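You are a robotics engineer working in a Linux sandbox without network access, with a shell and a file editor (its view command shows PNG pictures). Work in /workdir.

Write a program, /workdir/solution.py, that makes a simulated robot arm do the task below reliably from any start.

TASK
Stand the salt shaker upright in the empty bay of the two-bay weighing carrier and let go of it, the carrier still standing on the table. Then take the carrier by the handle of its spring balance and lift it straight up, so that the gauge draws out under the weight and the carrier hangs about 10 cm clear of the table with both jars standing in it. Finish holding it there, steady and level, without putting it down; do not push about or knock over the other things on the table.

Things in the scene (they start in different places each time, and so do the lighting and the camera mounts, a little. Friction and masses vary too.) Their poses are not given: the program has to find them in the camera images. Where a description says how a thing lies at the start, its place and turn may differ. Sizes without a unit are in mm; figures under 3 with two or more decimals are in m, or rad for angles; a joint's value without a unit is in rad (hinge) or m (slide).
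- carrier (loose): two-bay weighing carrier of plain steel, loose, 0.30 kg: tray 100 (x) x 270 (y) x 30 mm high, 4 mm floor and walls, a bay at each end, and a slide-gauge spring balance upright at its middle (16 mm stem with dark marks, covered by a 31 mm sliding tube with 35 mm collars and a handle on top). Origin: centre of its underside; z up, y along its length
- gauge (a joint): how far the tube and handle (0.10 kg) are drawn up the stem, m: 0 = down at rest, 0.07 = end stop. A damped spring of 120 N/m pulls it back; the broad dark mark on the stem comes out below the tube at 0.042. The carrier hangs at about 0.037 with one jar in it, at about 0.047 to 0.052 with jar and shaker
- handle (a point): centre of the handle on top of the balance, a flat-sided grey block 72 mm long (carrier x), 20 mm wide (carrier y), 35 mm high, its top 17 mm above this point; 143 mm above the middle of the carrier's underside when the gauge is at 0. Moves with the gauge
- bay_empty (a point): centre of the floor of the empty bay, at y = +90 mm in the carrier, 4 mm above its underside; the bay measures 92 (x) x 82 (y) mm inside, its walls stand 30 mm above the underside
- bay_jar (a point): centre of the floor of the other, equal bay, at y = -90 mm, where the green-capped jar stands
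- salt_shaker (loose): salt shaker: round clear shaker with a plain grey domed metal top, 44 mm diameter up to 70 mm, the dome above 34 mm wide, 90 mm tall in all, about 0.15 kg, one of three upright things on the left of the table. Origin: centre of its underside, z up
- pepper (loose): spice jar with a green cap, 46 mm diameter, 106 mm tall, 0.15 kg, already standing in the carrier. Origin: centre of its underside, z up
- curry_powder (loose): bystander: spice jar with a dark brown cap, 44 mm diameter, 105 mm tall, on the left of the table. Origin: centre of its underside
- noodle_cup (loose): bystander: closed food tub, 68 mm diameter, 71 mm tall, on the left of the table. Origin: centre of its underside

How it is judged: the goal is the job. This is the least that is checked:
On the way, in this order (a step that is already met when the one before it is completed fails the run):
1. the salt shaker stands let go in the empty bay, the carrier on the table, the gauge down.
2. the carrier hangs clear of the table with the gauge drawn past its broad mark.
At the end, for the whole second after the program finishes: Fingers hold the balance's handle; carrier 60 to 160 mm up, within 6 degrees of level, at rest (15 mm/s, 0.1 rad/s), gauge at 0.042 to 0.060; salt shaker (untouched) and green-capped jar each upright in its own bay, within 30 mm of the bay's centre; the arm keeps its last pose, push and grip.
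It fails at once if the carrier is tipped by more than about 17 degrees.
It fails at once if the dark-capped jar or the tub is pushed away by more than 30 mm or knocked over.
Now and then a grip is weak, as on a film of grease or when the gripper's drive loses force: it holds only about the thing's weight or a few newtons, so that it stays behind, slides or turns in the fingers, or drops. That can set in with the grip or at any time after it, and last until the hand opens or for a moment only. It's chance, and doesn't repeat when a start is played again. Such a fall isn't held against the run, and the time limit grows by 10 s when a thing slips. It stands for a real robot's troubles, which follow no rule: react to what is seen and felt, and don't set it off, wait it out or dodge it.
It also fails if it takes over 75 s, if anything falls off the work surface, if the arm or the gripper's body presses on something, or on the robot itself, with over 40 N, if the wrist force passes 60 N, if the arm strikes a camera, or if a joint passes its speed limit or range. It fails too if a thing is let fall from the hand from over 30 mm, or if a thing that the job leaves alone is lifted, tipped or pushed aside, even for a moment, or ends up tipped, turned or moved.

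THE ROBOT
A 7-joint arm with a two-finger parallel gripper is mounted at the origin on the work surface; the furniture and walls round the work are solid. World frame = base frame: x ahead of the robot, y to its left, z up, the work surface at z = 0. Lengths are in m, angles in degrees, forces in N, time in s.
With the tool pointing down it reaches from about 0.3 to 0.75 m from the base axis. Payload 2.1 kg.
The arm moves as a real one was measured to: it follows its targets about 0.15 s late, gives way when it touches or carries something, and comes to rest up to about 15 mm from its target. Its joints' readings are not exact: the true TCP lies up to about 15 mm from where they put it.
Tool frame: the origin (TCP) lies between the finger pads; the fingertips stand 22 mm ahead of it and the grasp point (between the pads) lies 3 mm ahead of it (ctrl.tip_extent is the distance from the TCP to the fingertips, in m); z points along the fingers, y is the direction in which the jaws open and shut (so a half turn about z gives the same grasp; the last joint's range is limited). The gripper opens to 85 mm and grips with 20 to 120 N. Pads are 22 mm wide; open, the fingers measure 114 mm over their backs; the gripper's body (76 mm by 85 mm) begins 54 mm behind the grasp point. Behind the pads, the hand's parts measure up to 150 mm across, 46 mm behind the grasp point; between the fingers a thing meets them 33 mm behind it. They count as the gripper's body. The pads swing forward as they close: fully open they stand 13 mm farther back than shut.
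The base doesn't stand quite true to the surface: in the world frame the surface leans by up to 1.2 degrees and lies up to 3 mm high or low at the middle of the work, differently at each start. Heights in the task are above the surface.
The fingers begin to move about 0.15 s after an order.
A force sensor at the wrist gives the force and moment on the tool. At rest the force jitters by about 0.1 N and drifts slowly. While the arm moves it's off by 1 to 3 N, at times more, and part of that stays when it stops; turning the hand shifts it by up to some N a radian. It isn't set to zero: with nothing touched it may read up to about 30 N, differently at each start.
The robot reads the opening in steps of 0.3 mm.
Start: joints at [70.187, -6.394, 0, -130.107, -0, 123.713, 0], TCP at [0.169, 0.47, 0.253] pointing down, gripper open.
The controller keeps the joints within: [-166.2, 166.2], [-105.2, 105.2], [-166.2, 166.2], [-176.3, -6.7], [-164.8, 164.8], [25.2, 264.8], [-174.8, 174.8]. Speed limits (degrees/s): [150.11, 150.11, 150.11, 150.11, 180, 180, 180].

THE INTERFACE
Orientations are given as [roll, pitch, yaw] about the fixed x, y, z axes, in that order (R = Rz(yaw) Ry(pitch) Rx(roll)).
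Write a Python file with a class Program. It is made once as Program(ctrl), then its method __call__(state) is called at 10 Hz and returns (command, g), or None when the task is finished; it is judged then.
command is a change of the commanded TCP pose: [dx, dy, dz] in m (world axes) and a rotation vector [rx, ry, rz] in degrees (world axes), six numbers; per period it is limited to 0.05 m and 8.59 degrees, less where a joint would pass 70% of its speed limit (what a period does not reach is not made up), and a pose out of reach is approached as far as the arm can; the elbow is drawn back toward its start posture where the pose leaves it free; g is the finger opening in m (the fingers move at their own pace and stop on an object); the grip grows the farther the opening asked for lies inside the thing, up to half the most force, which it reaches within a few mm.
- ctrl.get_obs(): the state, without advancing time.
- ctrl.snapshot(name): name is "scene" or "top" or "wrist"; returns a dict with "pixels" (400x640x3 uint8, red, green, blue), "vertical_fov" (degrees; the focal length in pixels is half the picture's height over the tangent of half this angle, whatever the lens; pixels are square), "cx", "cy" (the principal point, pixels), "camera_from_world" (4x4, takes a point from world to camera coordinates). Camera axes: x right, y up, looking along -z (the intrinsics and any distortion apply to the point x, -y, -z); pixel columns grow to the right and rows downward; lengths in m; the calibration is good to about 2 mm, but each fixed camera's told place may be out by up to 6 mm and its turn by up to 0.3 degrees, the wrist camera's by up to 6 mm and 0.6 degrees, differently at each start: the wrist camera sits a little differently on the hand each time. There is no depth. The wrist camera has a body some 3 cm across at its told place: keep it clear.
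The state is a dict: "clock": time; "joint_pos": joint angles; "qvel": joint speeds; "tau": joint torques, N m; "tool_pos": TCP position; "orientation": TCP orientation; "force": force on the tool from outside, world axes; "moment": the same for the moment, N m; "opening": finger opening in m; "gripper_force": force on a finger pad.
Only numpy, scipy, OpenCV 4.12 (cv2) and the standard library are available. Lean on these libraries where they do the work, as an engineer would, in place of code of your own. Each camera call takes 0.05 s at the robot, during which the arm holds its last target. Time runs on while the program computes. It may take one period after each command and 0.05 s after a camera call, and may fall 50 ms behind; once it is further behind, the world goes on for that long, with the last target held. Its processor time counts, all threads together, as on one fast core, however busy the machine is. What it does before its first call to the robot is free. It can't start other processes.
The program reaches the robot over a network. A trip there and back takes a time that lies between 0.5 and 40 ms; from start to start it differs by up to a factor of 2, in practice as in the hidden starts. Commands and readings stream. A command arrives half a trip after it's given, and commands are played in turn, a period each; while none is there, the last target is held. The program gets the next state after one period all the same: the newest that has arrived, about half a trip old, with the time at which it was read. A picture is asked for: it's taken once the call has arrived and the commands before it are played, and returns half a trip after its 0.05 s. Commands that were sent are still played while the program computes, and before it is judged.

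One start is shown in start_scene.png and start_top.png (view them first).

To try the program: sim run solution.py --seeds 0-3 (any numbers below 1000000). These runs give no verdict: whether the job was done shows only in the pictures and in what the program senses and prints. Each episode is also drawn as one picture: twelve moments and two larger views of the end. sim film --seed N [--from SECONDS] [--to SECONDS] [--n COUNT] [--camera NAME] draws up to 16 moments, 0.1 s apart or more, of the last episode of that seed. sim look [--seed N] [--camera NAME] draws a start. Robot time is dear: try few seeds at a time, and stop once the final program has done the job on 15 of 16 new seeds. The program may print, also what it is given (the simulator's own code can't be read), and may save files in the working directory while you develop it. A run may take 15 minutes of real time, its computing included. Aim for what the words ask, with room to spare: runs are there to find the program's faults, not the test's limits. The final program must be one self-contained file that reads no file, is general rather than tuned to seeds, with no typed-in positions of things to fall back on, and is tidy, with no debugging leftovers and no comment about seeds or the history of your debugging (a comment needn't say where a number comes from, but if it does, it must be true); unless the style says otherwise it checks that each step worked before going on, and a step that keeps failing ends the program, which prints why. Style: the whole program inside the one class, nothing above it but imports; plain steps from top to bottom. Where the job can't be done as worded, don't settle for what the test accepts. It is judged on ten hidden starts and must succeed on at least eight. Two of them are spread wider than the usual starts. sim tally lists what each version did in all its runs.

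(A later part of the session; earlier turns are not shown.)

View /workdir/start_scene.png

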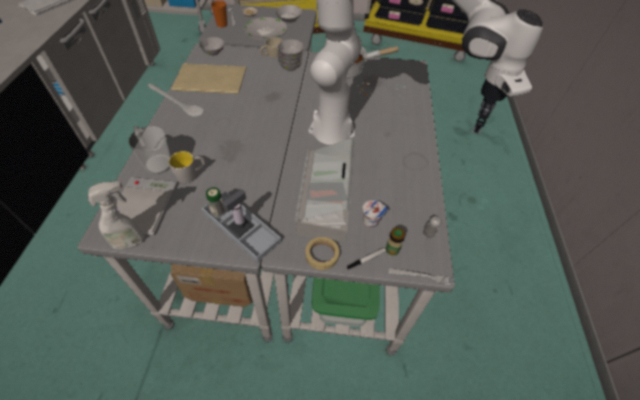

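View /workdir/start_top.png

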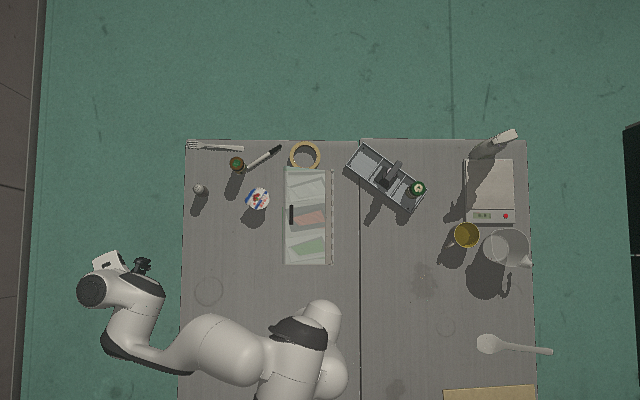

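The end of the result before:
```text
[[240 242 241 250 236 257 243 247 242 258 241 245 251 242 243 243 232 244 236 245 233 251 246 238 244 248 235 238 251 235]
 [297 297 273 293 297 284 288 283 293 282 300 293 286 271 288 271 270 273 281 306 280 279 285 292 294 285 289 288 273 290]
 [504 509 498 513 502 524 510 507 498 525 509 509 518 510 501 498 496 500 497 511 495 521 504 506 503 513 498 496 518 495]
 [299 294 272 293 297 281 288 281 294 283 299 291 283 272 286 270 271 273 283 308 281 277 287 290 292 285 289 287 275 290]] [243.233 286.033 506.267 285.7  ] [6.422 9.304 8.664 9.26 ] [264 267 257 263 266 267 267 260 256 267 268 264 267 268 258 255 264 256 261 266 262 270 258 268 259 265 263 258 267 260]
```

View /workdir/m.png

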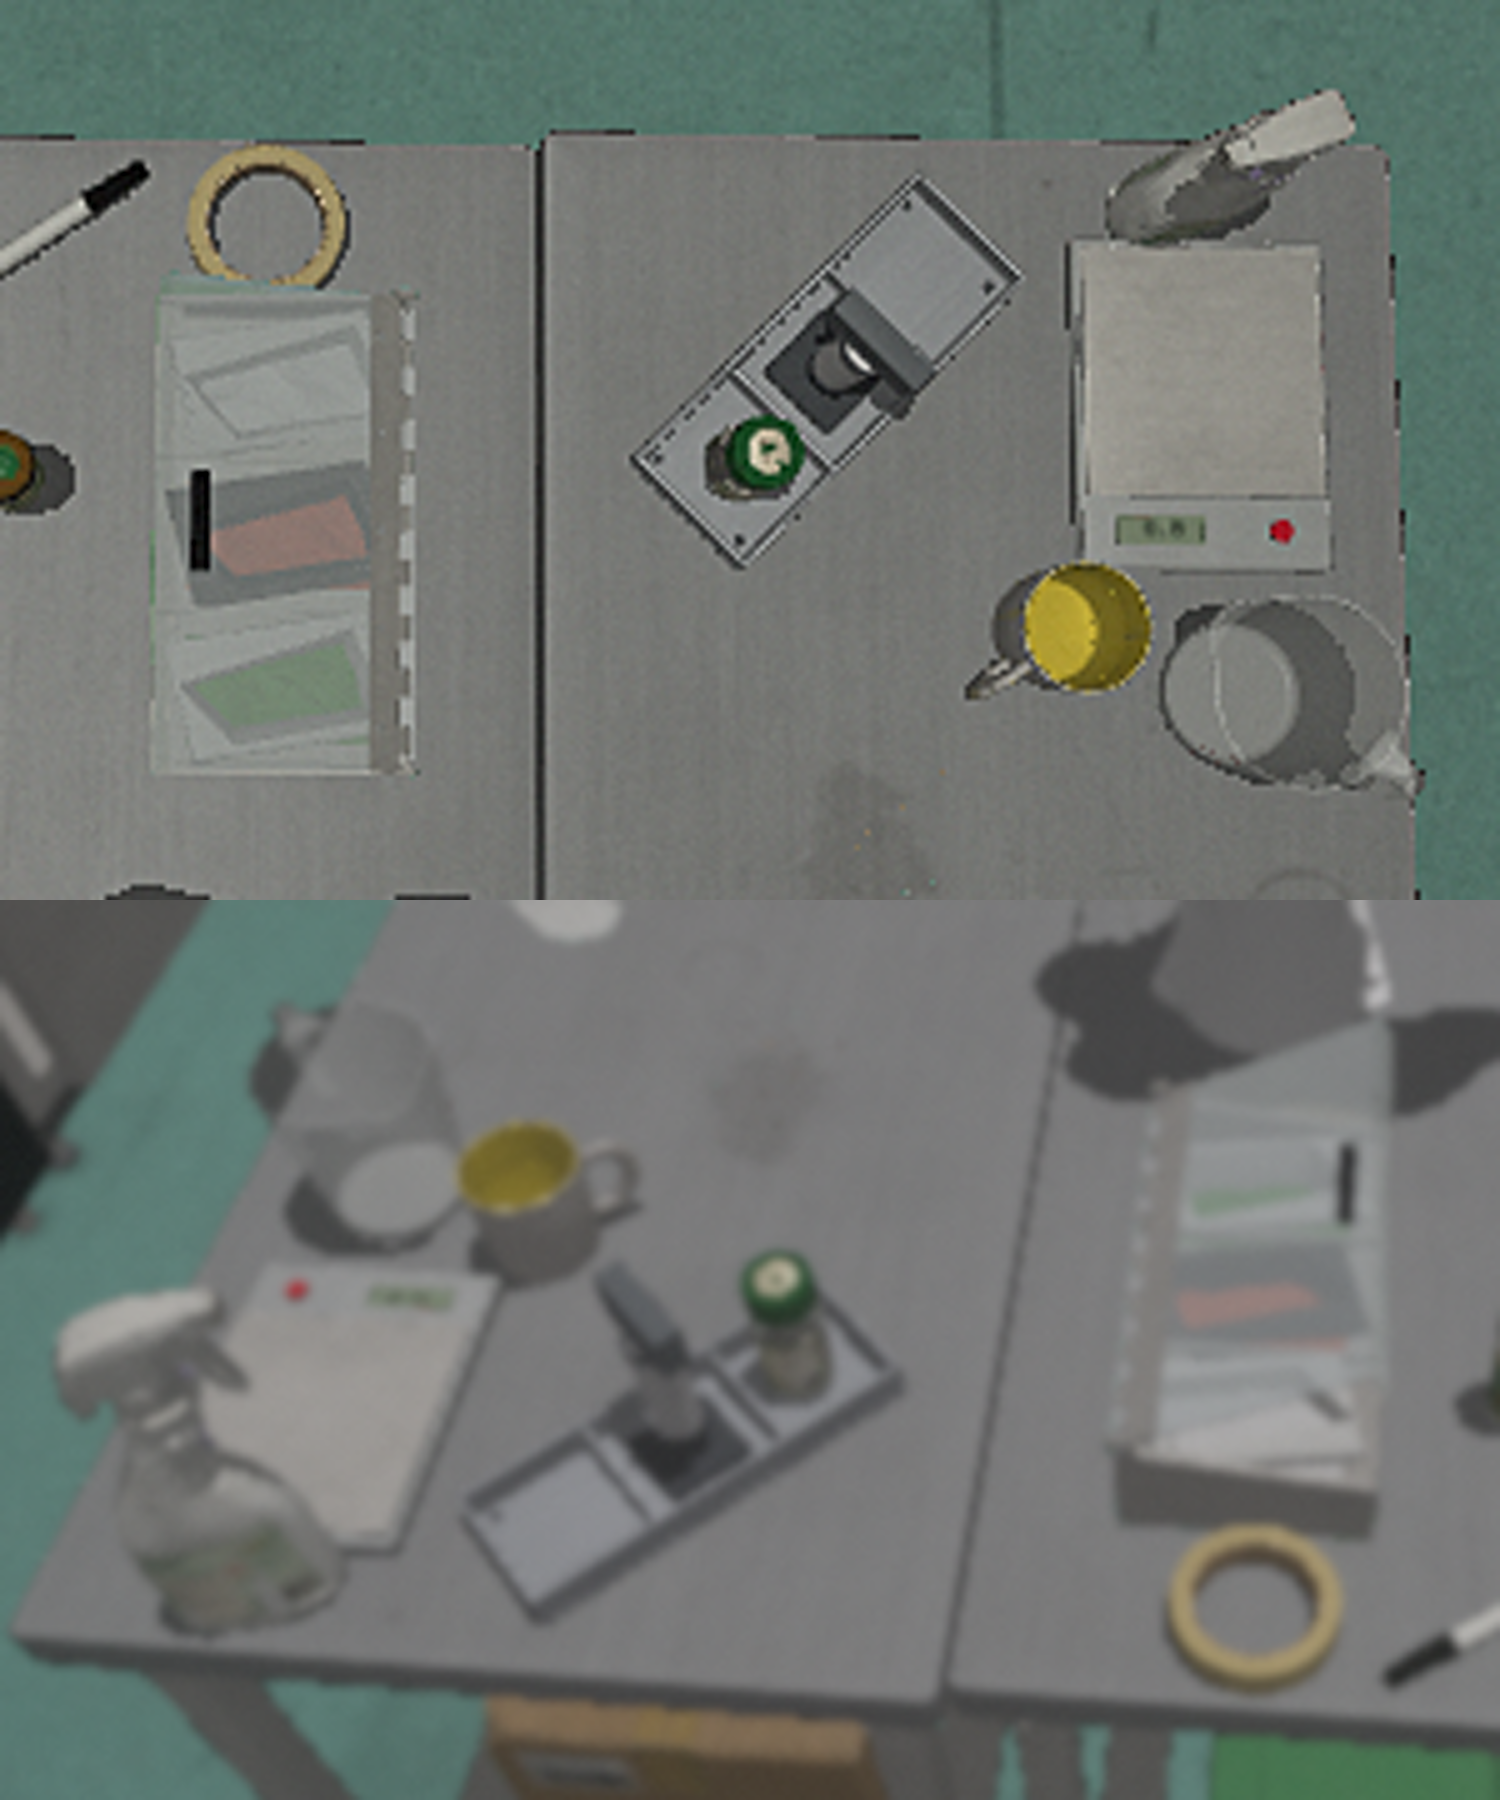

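```bash
cd /workdir; cat > t2.py <<'E'
import cv2,numpy as np,pickle,glob
np.set_printoptions(precision=3,suppress=True,linewidth=160)
D=pickle.load(open(sorted(glob.glob('d/p1_*'))[0],'rb'))[0]
def ray(p,u,v):
    f=200/np.tan(np.radians(p['vertical_fov']/2));T=np.linalg.inv(p['camera_from_world'])
    d=T[:3,:3]@[(u-p['cx'])/f,-(v-p['cy'])/f,-1];return T[:3,3],d/np.linalg.norm(d)
def tri(n,a,b):
    r=[ray(D[0],260+a[0]/5-.5,110+a[1]/5-.5),ray(D[1],80+b[0]/5-.5,120+(b[1]-900)/5-.5)]
    A=sum(np.eye(3)-np.outer(d,d) for o,d in r);B=sum((np.eye(3)-np.outer(d,d))@o for o,d in r);x=np.linalg.solve(A,B)
    print(n,x,np.linalg.norm(np.cross(x-r[0][0],r[0][1])).round(4))
tri('lidhandle near',(200,570),(1347,1143))
tri('lidhandle far',(200,470),(1345,1222))
tri('lid corner near',(152,772),(1388,1020))
tri('lid corner far',(163,272),(1385,1305))
tri('hinge far',(412,292),(1112,1445))
tri('hinge near',(412,772),(1160,1085))
tri('spray a',(1235,150),(210,1300))
tri('spray b',(1345,110),(65,1340))
tri('mug',(1088,627),(520,1165))
tri('cap',(767,452),(777,1278))
tri('jug spout',(1415,780),(285,1010))
tri('corner',(918,178),(465,1515))
E
python3 t2.py
```

```text
lidhandle near [0.329 0.059 0.191] 0.0009
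lidhandle far [0.387 0.059 0.185] 0.0009
lid corner near [0.213 0.084 0.187] 0.0003
lid corner far [0.494 0.079 0.241] 0.0
hinge far [ 0.505 -0.069  0.11 ] 0.0017
hinge near [ 0.211 -0.067  0.115] 0.003
spray a [ 0.564 -0.523  0.27 ] 0.0029
spray b [ 0.589 -0.591  0.262] 0.0025
mug [ 0.3   -0.49   0.093] 0.0028
cap [ 0.406 -0.286  0.121] 0.0014
jug spout [ 0.207 -0.673  0.135] 0.0031
corner [ 0.585 -0.405  0.115] 0.0187
```

```bash
cd /workdir; cat > t3.py <<'E'
import cv2,numpy as np,pickle,glob
np.set_printoptions(precision=3,suppress=True,linewidth=160)
# flange distance
def fk(q):
    a=[0,0,0,.0825,-.0825,0,.088];d=[.333,0,.316,0,.384,0,0];al=np.radians([0,-90,90,90,-90,90,90]);T=np.eye(4)
    for i in range(7):
        c,s,ca,sa=np.cos(q[i]),np.sin(q[i]),np.cos(al[i]),np.sin(al[i])
        T=T@np.array([[c,-s,0,a[i]],[s*ca,c*ca,-sa,-sa*d[i]],[s*sa,c*sa,ca,ca*d[i]],[0,0,0,1]])
    return T@[0,0,.107,1]
print(fk(np.radians([70.187,-6.394,0,-130.107,0,123.713,0])))
out=[]
for i in range(100,130):
    im=cv2.imread(f'L/top_{i}.png')[...,::-1]
    l=np.log(cv2.GaussianBlur(im.astype(np.float32),(0,0),1.2)+4)
    a=l[...,1]-l[...,0]; b=l[...,1]-l[...,2]
    r=(slice(150,280),slice(200,450))
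    a-=np.median(a[r]);b-=np.median(b[r])
    v=np.dstack([128+b*1000,128+a*1000,128-a*1000]).clip(0,255).astype(np.uint8)
    out.append(v[110:300,170:550])
cv2.imwrite('m.png',np.vstack([np.hstack(out[i:i+5]) for i in range(0,30,5)]))
E
python3 t3.py
```

View /workdir/m.png

```text
[0.169 0.47  0.405 1.   ]
```

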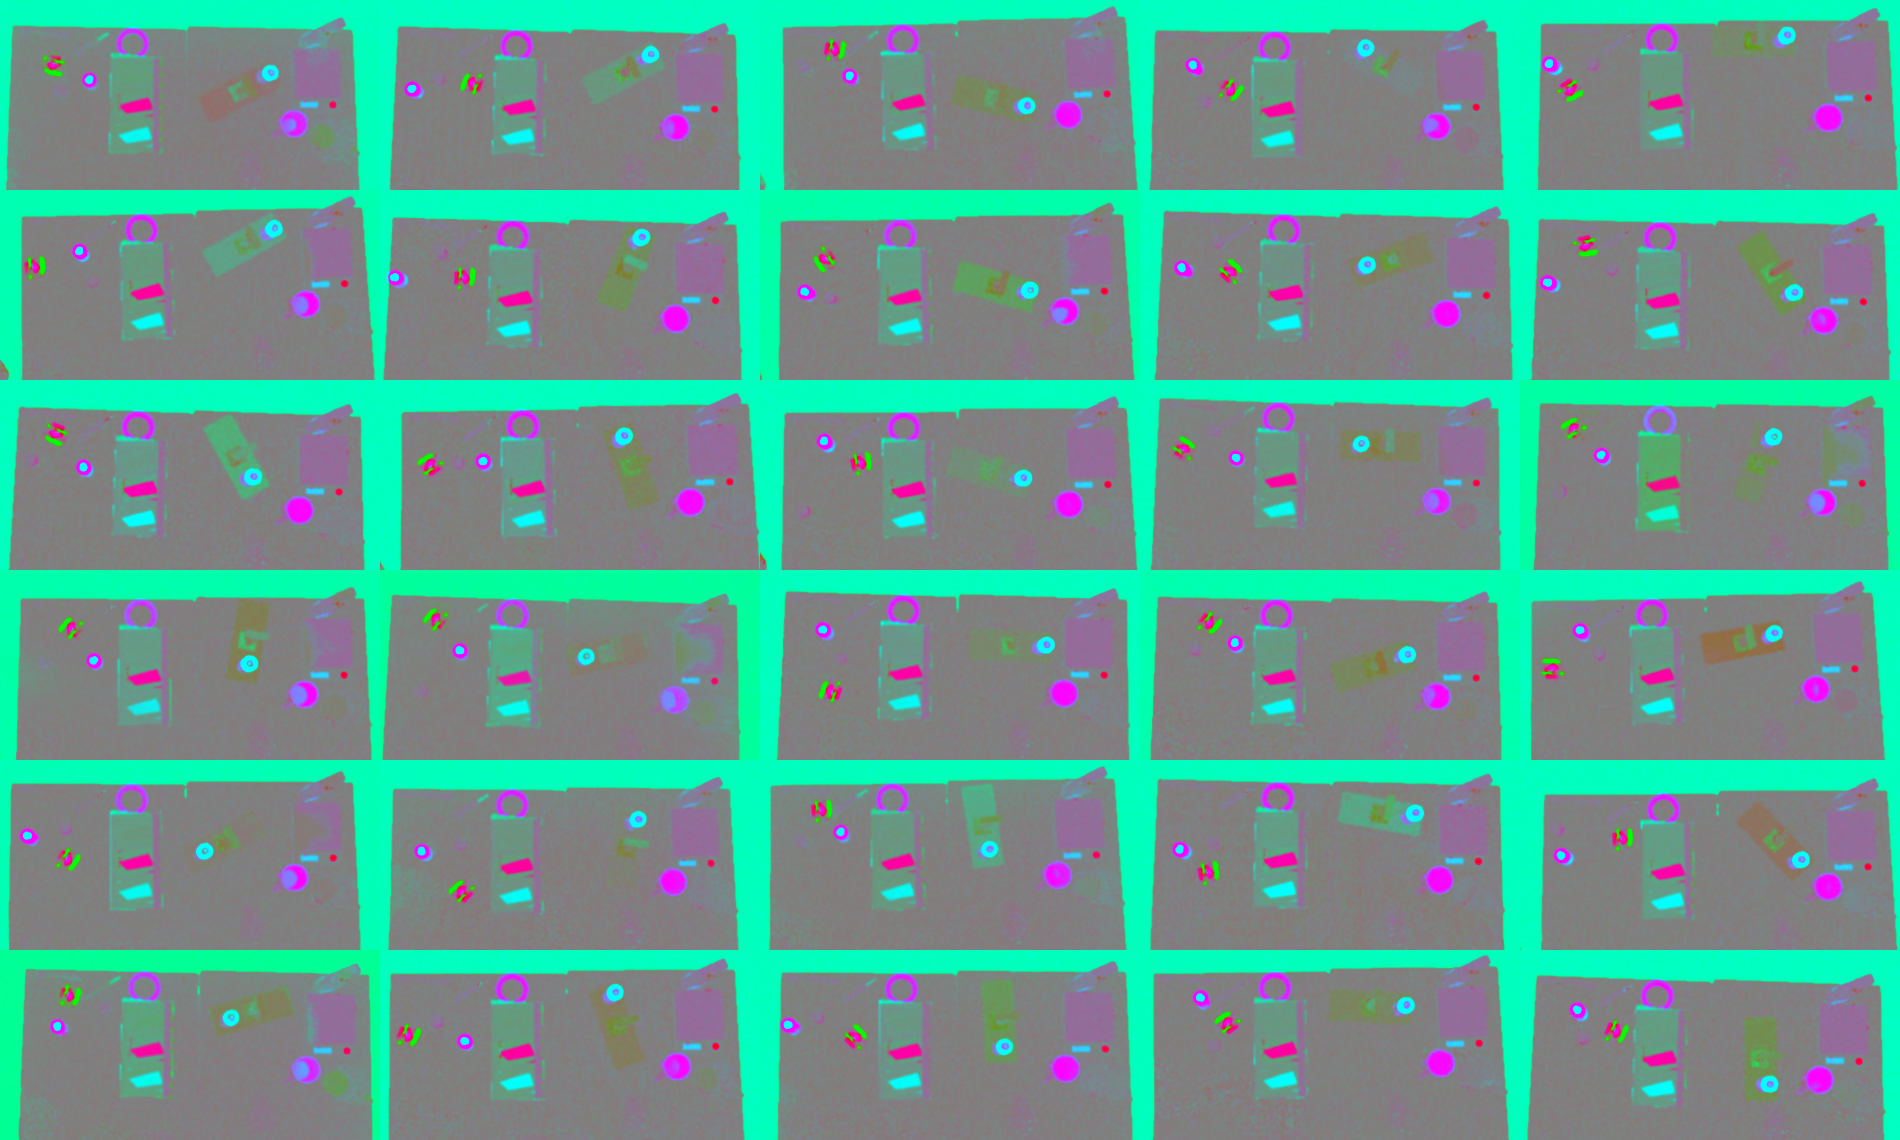

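```bash
cd /workdir; cat > vis.py <<'E'
import cv2
import numpy as np
from scipy import ndimage, optimize
from scipy.spatial import cKDTree
from scipy.spatial.transform import Rotation


class Program:
    HOLE_RING = 0.006
    SHAKER_TOP = 0.090
    HANDLE_TOP = 0.160
    # ---------------------------------------------------------------- camera geometry

    @staticmethod
    def camera(shot, shift=np.zeros(3)):
        """Picture with its intrinsics and pose, in OpenCV's camera axes."""
        f = shot["pixels"].shape[0] / 2 / np.tan(np.radians(shot["vertical_fov"]) / 2)
        pose = np.diag([1.0, -1.0, -1.0, 1.0]) @ shot["camera_from_world"]
        R, t = pose[:3, :3], pose[:3, 3] + shift
        return {"rgb": shot["pixels"], "f": f, "c": np.array([shot["cx"], shot["cy"]]),
                "R": R, "t": t, "eye": -R.T @ t}

    @staticmethod
    def project(view, points):
        p = points @ view["R"].T + view["t"]
        return view["f"] * p[..., :2] / p[..., 2:] + view["c"]

    @staticmethod
    def on_plane(view, pixels, z):
        """Where the rays through the pixels meet the level plane at height z."""
        xy = (np.asarray(pixels, float) - view["c"]) / view["f"]
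        rays = np.concatenate([xy, np.ones_like(xy[..., :1])], -1) @ view["R"]
        return view["eye"] + rays * (z - view["eye"][2]) / rays[..., 2:]

    @staticmethod
    def log_grey(view):
        return np.log(cv2.cvtColor(view["rgb"], cv2.COLOR_RGB2GRAY).astype(np.float32) + 8)

    @staticmethod
    def chroma(view):
        """Log ratios green/red and green/blue, which shadows leave unchanged."""
        rgb = np.log(cv2.GaussianBlur(view["rgb"].astype(np.float32), (0, 0), 1.0) + 4)
        return rgb[..., 1] - rgb[..., 0], rgb[..., 1] - rgb[..., 2]

    # ---------------------------------------------------------------- finding the carrier

    def find_green_cap(self, view):
        """Centre of the top of the largest deep green patch of a cap's size, or None."""
        over_red, over_blue = self.chroma(view)
        mask = ((over_red > 0.45) & (over_blue > 0.35)).astype(np.uint8)
        best, cap = 0.030, None
        for contour in cv2.findContours(mask, cv2.RETR_EXTERNAL, cv2.CHAIN_APPROX_NONE)[0]:
            rim = self.on_plane(view, contour[:, 0], 0.105)
            centre, radius = cv2.minEnclosingCircle(rim[:, :2].astype(np.float32))
            if best < 2 * radius < 0.075 and centre[1] < 0:
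                best, cap = 2 * radius, np.array(centre)
        return cap

    def carrier_edges(self, spacing, handle=True):
        """Points along the carrier's straight edges and their directions, in its own frame."""
        lines = []
        for s in (-1, 1):
            lines += [((s * x, -0.131, 0.03), (s * x, 0.131, 0.03)) for x in (0.046, 0.050)]
            lines += [((-0.046, s * y, 0.03), (0.046, s * y, 0.03)) for y in (0.045, 0.049, 0.131, 0.135)]
            if handle:
                z = self.HANDLE_TOP - 0.001
                lines += [((-0.033, s * 0.0095, z), (0.033, s * 0.0095, z)),
                          ((s * 0.0355, -0.007, z), (s * 0.0355, 0.007, z))] * 3
        points, along = [], []
        for a, b in np.array(lines):
            length = np.linalg.norm(b - a)
            n = max(2, int(length / spacing))
            points.append(np.linspace(a, b, n))
            along.append(np.tile((b - a) / length, (n, 1)))
        return np.vstack(points), np.vstack(along)

    def edge_field(self, view):
        """Edge directions as doubled angles, nearly regardless of contrast."""
        grey = self.log_grey(view)
        gx, gy = (cv2.Scharr(grey, cv2.CV_32F, *d, scale=1 / 32) for d in ((1, 0), (0, 1)))
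        norm = (gx * gx + gy * gy + 0.025 ** 2)
        return np.dstack([gx * gx - gy * gy, 2 * gx * gy]) / norm[..., None]

    def edge_score(self, view, field, edges, R, origins):
        """How well the edges match the picture, for one turn R and each of several origins."""
        points, along = edges[0] @ R.T, edges[1] @ R.T
        d = self.project(view, origins[0] + points + 0.001 * along) - self.project(view, origins[0] + points)
        angle = 2 * np.arctan2(d[:, 1], d[:, 0])
        uv = self.project(view, origins[:, None] + points)
        if len(origins) == 1:
            seen = np.stack([ndimage.map_coordinates(field[..., k], uv.T[::-1, :, 0], order=1) for k in (0, 1)], -1)[None]
        else:
            seen = cv2.remap(field, uv.astype(np.float32), None, cv2.INTER_LINEAR)
        return -(seen[..., 0] * np.cos(angle) + seen[..., 1] * np.sin(angle)).mean(1)

    def search_carrier(self, view, blur, guesses, offsets, handle=True):
        """Best of the guessed (turn, origin) pairs, each tried at all the offsets."""
        field = cv2.GaussianBlur(self.edge_field(view), (0, 0), blur)
        edges = self.carrier_edges(0.016, handle)
        scores = np.array([self.edge_score(view, field, edges, R.as_matrix(), p + offsets) for R, p in guesses])
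        i, j = np.unravel_index(scores.argmax(), scores.shape)
        return guesses[i][0], guesses[i][1] + offsets[j], scores[i, j]

    @staticmethod
    def grid(reach, step):
        axes = [np.arange(-round(r / s), round(r / s) + 1) * s for r, s in zip(reach, step)]
        return np.stack(np.meshgrid(*axes), -1).reshape(-1, 3)

    def locate_carrier(self, view):
        """Rough pose from the top camera: the tray is swung round the green cap."""
        cap = self.find_green_cap(view)
        if cap is None:
            return None
        turns = [Rotation.from_euler("z", a, degrees=True) for a in range(0, 360, 3)]
        guesses = [(R, np.r_[cap, 0] + R.apply([0, 0.09, 0])) for R in turns]
        return self.search_carrier(view, 0.8, guesses, self.grid((0.024, 0.024, 0), (0.004, 0.004, 1)))

    def refine_carrier(self, view, R, p, reach, handle=True):
        """Pose (turn, origin, score) from a wrist picture, within reach of the given pose."""
        guesses = [(Rotation.from_euler("z", a, degrees=True) * R, p) for a in (-4, -2, 0, 2, 4)]
        R, p, _ = self.search_carrier(view, 2.5, guesses, self.grid(reach, (0.003, 0.003, 0.006)), handle)
        edges, sharp = self.carrier_edges(0.005, handle), self.edge_field(view)
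        pose = lambda x: (Rotation.from_rotvec(x[3:] * 0.01) * R, p + x[:3] * 0.001)

        def cost(x, field):
            turn, origin = pose(x)
            lean = turn.as_matrix()[2, :2] / np.radians(1.5)
            return 0.005 * lean @ lean - self.edge_score(view, field, edges, turn.as_matrix(), origin[None])[0]

        x = np.zeros(6)
        for blur in (2.0, 0.8):
            field = cv2.GaussianBlur(sharp, (0, 0), blur)
            fit = optimize.minimize(cost, x, (field,), "BFGS", options={"eps": 0.05, "maxiter": 25, "gtol": 3e-4})
            x = fit.x
        return *pose(x), -fit.fun

    # ---------------------------------------------------------------- finding the shaker

    def find_shaker(self, view, top):
        """Centre of the dome's top, from its seven holes; top is its height, roughly."""
        grey = cv2.GaussianBlur(self.log_grey(view), (0, 0), 0.6)
        dark = cv2.morphologyEx(grey, cv2.MORPH_BLACKHAT, cv2.getStructuringElement(cv2.MORPH_ELLIPSE, (7, 7)))
        over_red, over_blue = self.chroma(view)
        plain = cv2.blur(np.hypot(over_red, over_blue), (9, 9)) < 0.25
        rows, cols = np.nonzero((dark == cv2.dilate(dark, np.ones((5, 5)))) & (dark > 0.12) & plain)
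        if len(rows) < 6:
            return None
        weight = dark ** 3
        mass = cv2.blur(weight, (3, 3))[rows, cols]
        spots = np.stack([cv2.blur(weight * k, (3, 3))[rows, cols] / mass for k in np.indices(grey.shape)[::-1]], 1)
        flat = self.on_plane(view, spots, top)
        xy = flat[:, 0] + 1j * flat[:, 1]
        hexagon = np.r_[0, np.exp(1j * np.pi / 3 * np.arange(6))]
        tree = cKDTree(flat[:, :2])
        best, found = 0, None
        for i, near in enumerate(tree.query_ball_point(flat[:, :2], 2 * self.HOLE_RING)):
            if not 6 <= len(near) <= 16:
                continue
            around = xy[near] - xy[i]
            for arm in around[abs(abs(around) / self.HOLE_RING - 1) < 0.25]:
                miss = abs(around[:, None] / arm - hexagon)
                hit = miss.min(0) < 0.25
                if hit.sum() < 6:
                    continue
                holes, model = around[miss.argmin(0)][hit], hexagon[hit]
                scale, centre = np.polyfit(model, holes, 1)
                error = np.std(holes - scale * model) / abs(scale)
                score = hit.sum() - 15 * error - 0.15 * (len(near) - hit.sum())
                if score > max(best, 4.0):
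                    best, spot = score, xy[i] + centre
                    ray = np.array([spot.real, spot.imag, top]) - view["eye"]
                    found = view["eye"] + ray * self.HOLE_RING / abs(scale)
        self.dbg = best
        return found
E
cat > t4.py <<'E'
import cv2,numpy as np,pickle,glob,time
cv2.setNumThreads(1)
from vis import Program
np.set_printoptions(precision=4,suppress=True,linewidth=160)
P=Program();out=[]
def draw(v,R,p):
    im=cv2.resize(v['rgb'],None,fx=2,fy=2,interpolation=cv2.INTER_CUBIC)
    for u in P.project(v,R.apply(P.carrier_edges(.005)[0])+p): cv2.circle(im,tuple(np.round(u*2+.5).astype(int).tolist()),1,(255,0,0),-1)
    return im
for f in sorted(glob.glob('d/p1_*')):
    D=pickle.load(open(f,'rb'))[0];V=[P.camera(d) for d in D]
    t=time.time();R,p,s=P.locate_carrier(V[0]);print('top',R.as_euler('xyz',degrees=True),p,s,time.time()-t)
    t=time.time();R,p,s=P.refine_carrier(V[4],R,p,(.03,.03,.018));print('wr ',R.as_euler('xyz',degrees=True),p,s,time.time()-t)
    out.append(draw(V[4],R,p)[:600,:700])
    for v in V[2:5]:
        t=time.time();print(P.find_shaker(v,.09),P.dbg,time.time()-t)
cv2.imwrite('m.png',np.hstack(out)[...,::-1])
out=[]
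for i in range(100,130):
    d=dict(D[0]);d['pixels']=cv2.imread(f'L/top_{i}.png')[...,::-1].copy();v=P.camera(d)
    R,p,s=P.locate_carrier(v);print(i,p,R.as_euler('xyz',degrees=True)[2].round(),round(s,2));out.append(draw(v,R,p)[220:500,660:960])
cv2.imwrite('m2.png',np.vstack([np.hstack(out[i:i+6]) for i in range(0,30,6)])[...,::-1])
E
python3 t4.py
```

View /workdir/m.png

View /workdir/m2.png

```text
top [   0.    0. -135.] [ 0.4711 -0.3488  0.    ] 0.3934566031129846 0.11481189727783203
wr  [   0.9371   -0.8121 -134.2292] [ 0.4724 -0.3724  0.0041] 0.45751794529160317 0.18213272094726562
[0.43   0.3048 0.1013] 6.748196177685182 0.01023411750793457
[0.4275 0.3087 0.0999] 6.835657822818261 0.010587930679321289
None 0 0.008817434310913086
top [ 0.  0. 81.] [ 0.4438 -0.2752  0.    ] 0.4571674579546715 0.11156606674194336
wr  [ 1.057   0.1266 81.3561] [ 0.451  -0.3057  0.0105] 0.460709691375654 0.25046491622924805
[0.4878 0.1448 0.1014] 6.619778331611419 0.010039329528808594
[0.486  0.1483 0.0993] 6.539489655247301 0.010422468185424805
None 0 0.009195089340209961
top [ 0.  0. -9.] [ 0.4958 -0.3296  0.    ] 0.3861024315674004 0.11276936531066895
wr  [ -0.286   -0.0588 -10.2333] [ 0.4969 -0.3482  0.0001] 0.5417832723631464 0.2582221031188965
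[0.4397 0.1376 0.0943] 6.622936983743153 0.016347169876098633
[0.4386 0.1391 0.0923] 6.2911331435962 0.014316082000732422
None 0 0.013351917266845703
Traceback (most recent call last):
  File "/workdir/t4.py", line 21, in <module>
    R,p,s=P.locate_carrier(v);print(i,p,R.as_euler('xyz',degrees=True)[2].round(),round(s,2));out.append(draw(v,R,p)[220:500,660:960])
    ^^^^^
TypeError: cannot unpack non-iterable NoneType object
```

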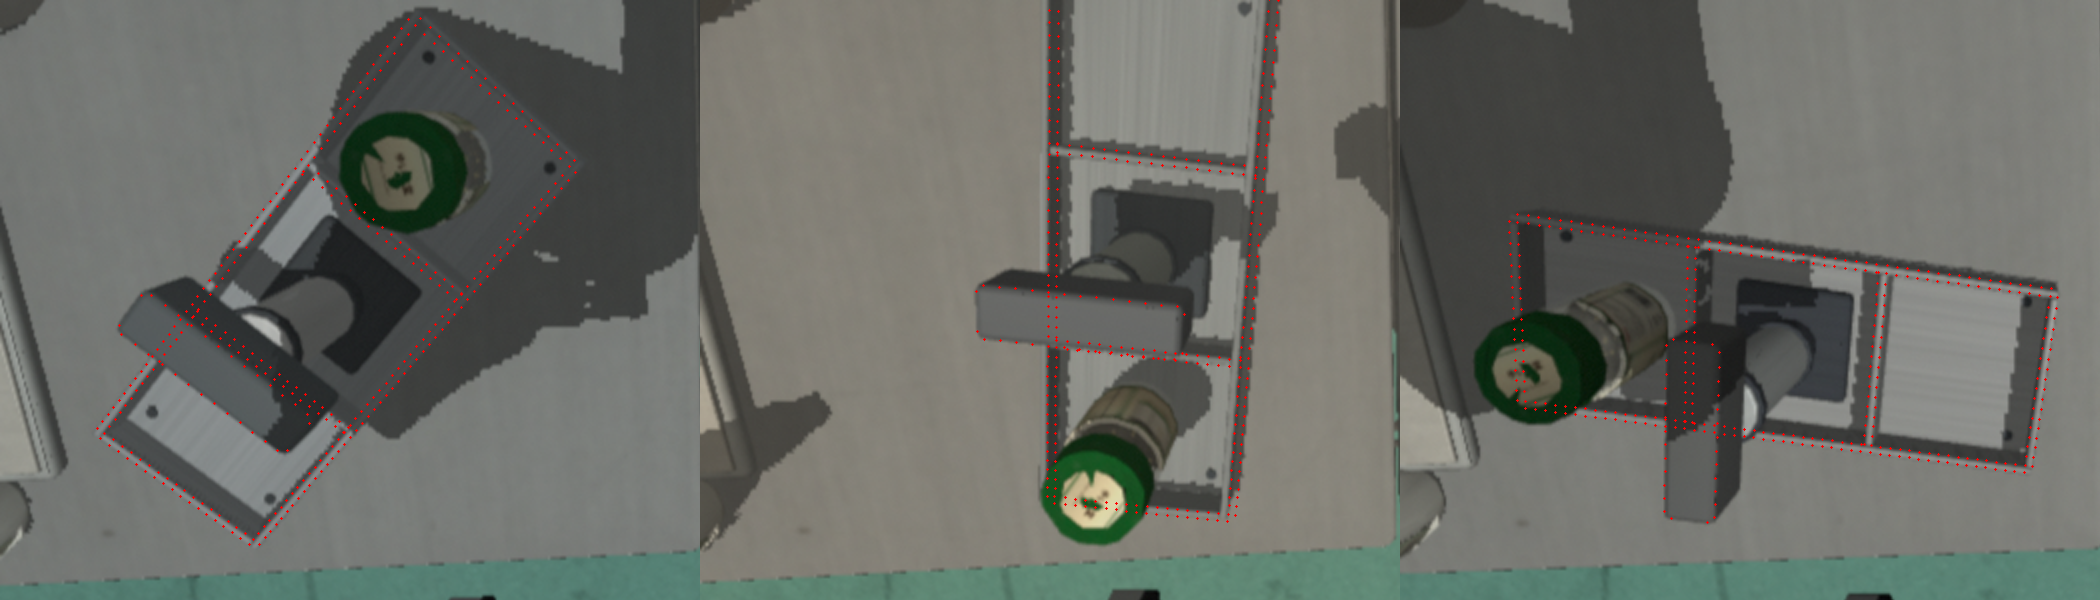

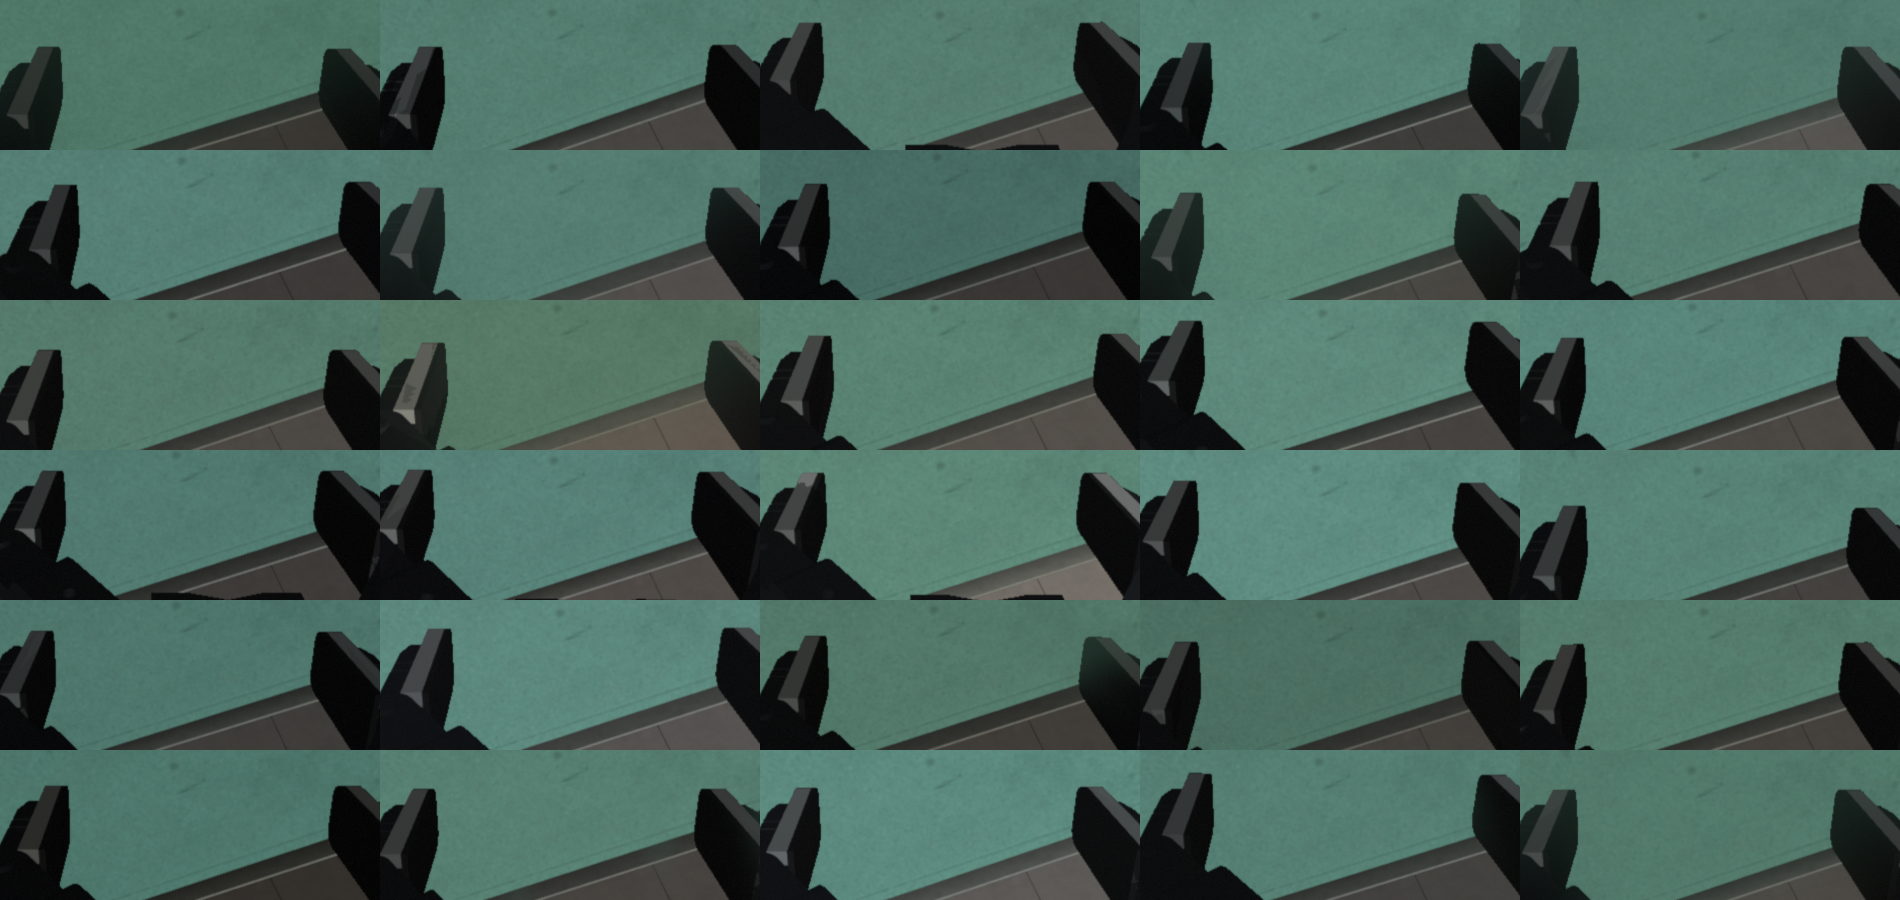

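```bash
cd /workdir; cat > t5.py <<'E'
import cv2,numpy as np,pickle,glob,time
from vis import Program
np.set_printoptions(precision=4,suppress=True,linewidth=160)
P=Program();out=[]
for f in sorted(glob.glob('d/p1_*')):
    D=pickle.load(open(f,'rb'))[0];V=[P.camera(d) for d in D]
    print(V[0]['eye'],V[0]['f'],V[0]['c'],V[1]['eye'])
    def rect(v,z):
        X,Y=np.meshgrid(np.arange(.68,.25,-.001),np.arange(.45,-.55,-.001),indexing='ij')
        return cv2.remap(v['rgb'],P.project(v,np.dstack([X,Y,0*X+z])).astype(np.float32),None,cv2.INTER_CUBIC)
    a=rect(V[0],0);b=np.hstack([rect(V[2],0)[:,:450],rect(V[4],0)[:,450:]])
    g=lambda x:cv2.cvtColor(x,cv2.COLOR_RGB2GRAY)
    out.append(np.hstack([np.dstack([g(a),g(b),g(b)]),np.dstack([g(a)]+[g(rect(V[1],0))]*2)]))
cv2.imwrite('m.png',np.vstack(out)[...,::-1])
for i in range(100,130):
    d=dict(D[0]);d['pixels']=cv2.imread(f'L/top_{i}.png')[...,::-1].copy();v=P.camera(d)
    a,b=P.chroma(v); m=np.minimum(a,b)[120:260,350:480]
    print(i,P.find_green_cap(v),np.sort(m.ravel())[[-20,-60,-120]],np.median(a[:100,200:500]),np.median(b[:100,200:500]))
E
python3 t5.py
```

View /workdir/m.png

```text
[0.253  0.0393 1.6863] 517.3180793834691 [325.5202 193.4078] [1.1245 0.0148 1.0107]
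[0.28   0.0492 1.6804] 517.3180793834691 [325.5202 193.4078] [1.1569 0.0456 0.998 ]
[0.2324 0.0161 1.7067] 517.3180793834691 [325.5202 193.4078] [1.1159 0.0117 1.0189]
100 None [0.3707 0.2947 0.1474] 0.32831 0.10641122
101 [ 0.4931 -0.3963] [0.6169 0.4324 0.2312] 0.30851984 0.085121155
102 [ 0.332  -0.3751] [0.4146 0.325  0.158 ] 0.31453943 0.07323742
103 [ 0.5179 -0.2554] [0.5868 0.428  0.2317] 0.31566 0.0838604
104 [ 0.5552 -0.3874] [0.5884 0.4544 0.2496] 0.32046127 0.08160782
105 [ 0.5452 -0.4093] [0.6345 0.4498 0.2355] 0.32599163 0.07406926
106 [ 0.5173 -0.3692] [0.5741 0.459  0.2471] 0.31915236 0.08430314
107 [ 0.3508 -0.386 ] [0.6125 0.4585 0.243 ] 0.33270526 0.05823207
108 [ 0.4314 -0.2571] [0.5765 0.4471 0.2122] 0.33518767 0.09015036
109 [ 0.3412 -0.399 ] [0.6056 0.4531 0.2406] 0.3225193 0.07879782
110 [ 0.3608 -0.335 ] [0.6253 0.4741 0.2381] 0.31795835 0.10707879
111 [ 0.4911 -0.3121] [0.5961 0.467  0.2388] 0.29155707 0.11815333
112 [ 0.3567 -0.3658] [0.5814 0.483  0.2481] 0.30371404 0.08941841
113 [ 0.4676 -0.2396] [0.4342 0.329  0.1521] 0.31286597 0.075724125
114 [ 0.4876 -0.3422] [0.6287 0.4573 0.2295] 0.32867336 0.06264806
115 [ 0.371  -0.3237] [0.5901 0.4671 0.2342] 0.33657956 0.056007385
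116 None [0.3557 0.2825 0.1437] 0.3296106 0.0670352
117 [ 0.4282 -0.4419] [0.6045 0.4519 0.2417] 0.31941056 0.0876441
118 [ 0.3988 -0.3814] [0.571  0.4483 0.2302] 0.32129145 0.06251097
119 [ 0.4664 -0.3436] [0.5698 0.4288 0.2187] 0.3295641 0.06803012
120 [ 0.383  -0.1833] [0.5611 0.4267 0.2064] 0.3271532 0.06580591
121 [ 0.4785 -0.3553] [0.3789 0.3155 0.1817] 0.32563424 0.07188916
122 None [0.3519 0.2978 0.1569] 0.31928802 0.0912106
123 [ 0.4973 -0.411 ] [0.6054 0.4896 0.2661] 0.30109334 0.099095345
124 [ 0.3517 -0.4207] [0.601  0.4416 0.2207] 0.3114152 0.090126514
125 None [0.3734 0.3077 0.1434] 0.34030008 0.076881886
126 [ 0.5357 -0.2856] [0.6137 0.4513 0.2431] 0.3170855 0.093079805
127 [ 0.3625 -0.3067] [0.4194 0.326  0.1564] 0.3320694 0.07744336
128 [ 0.4918 -0.3814] [0.5634 0.4384 0.2376] 0.31664324 0.07683349
129 [ 0.2451 -0.3175] [0.5859 0.4678 0.2203] 0.30878258 0.09083629
```

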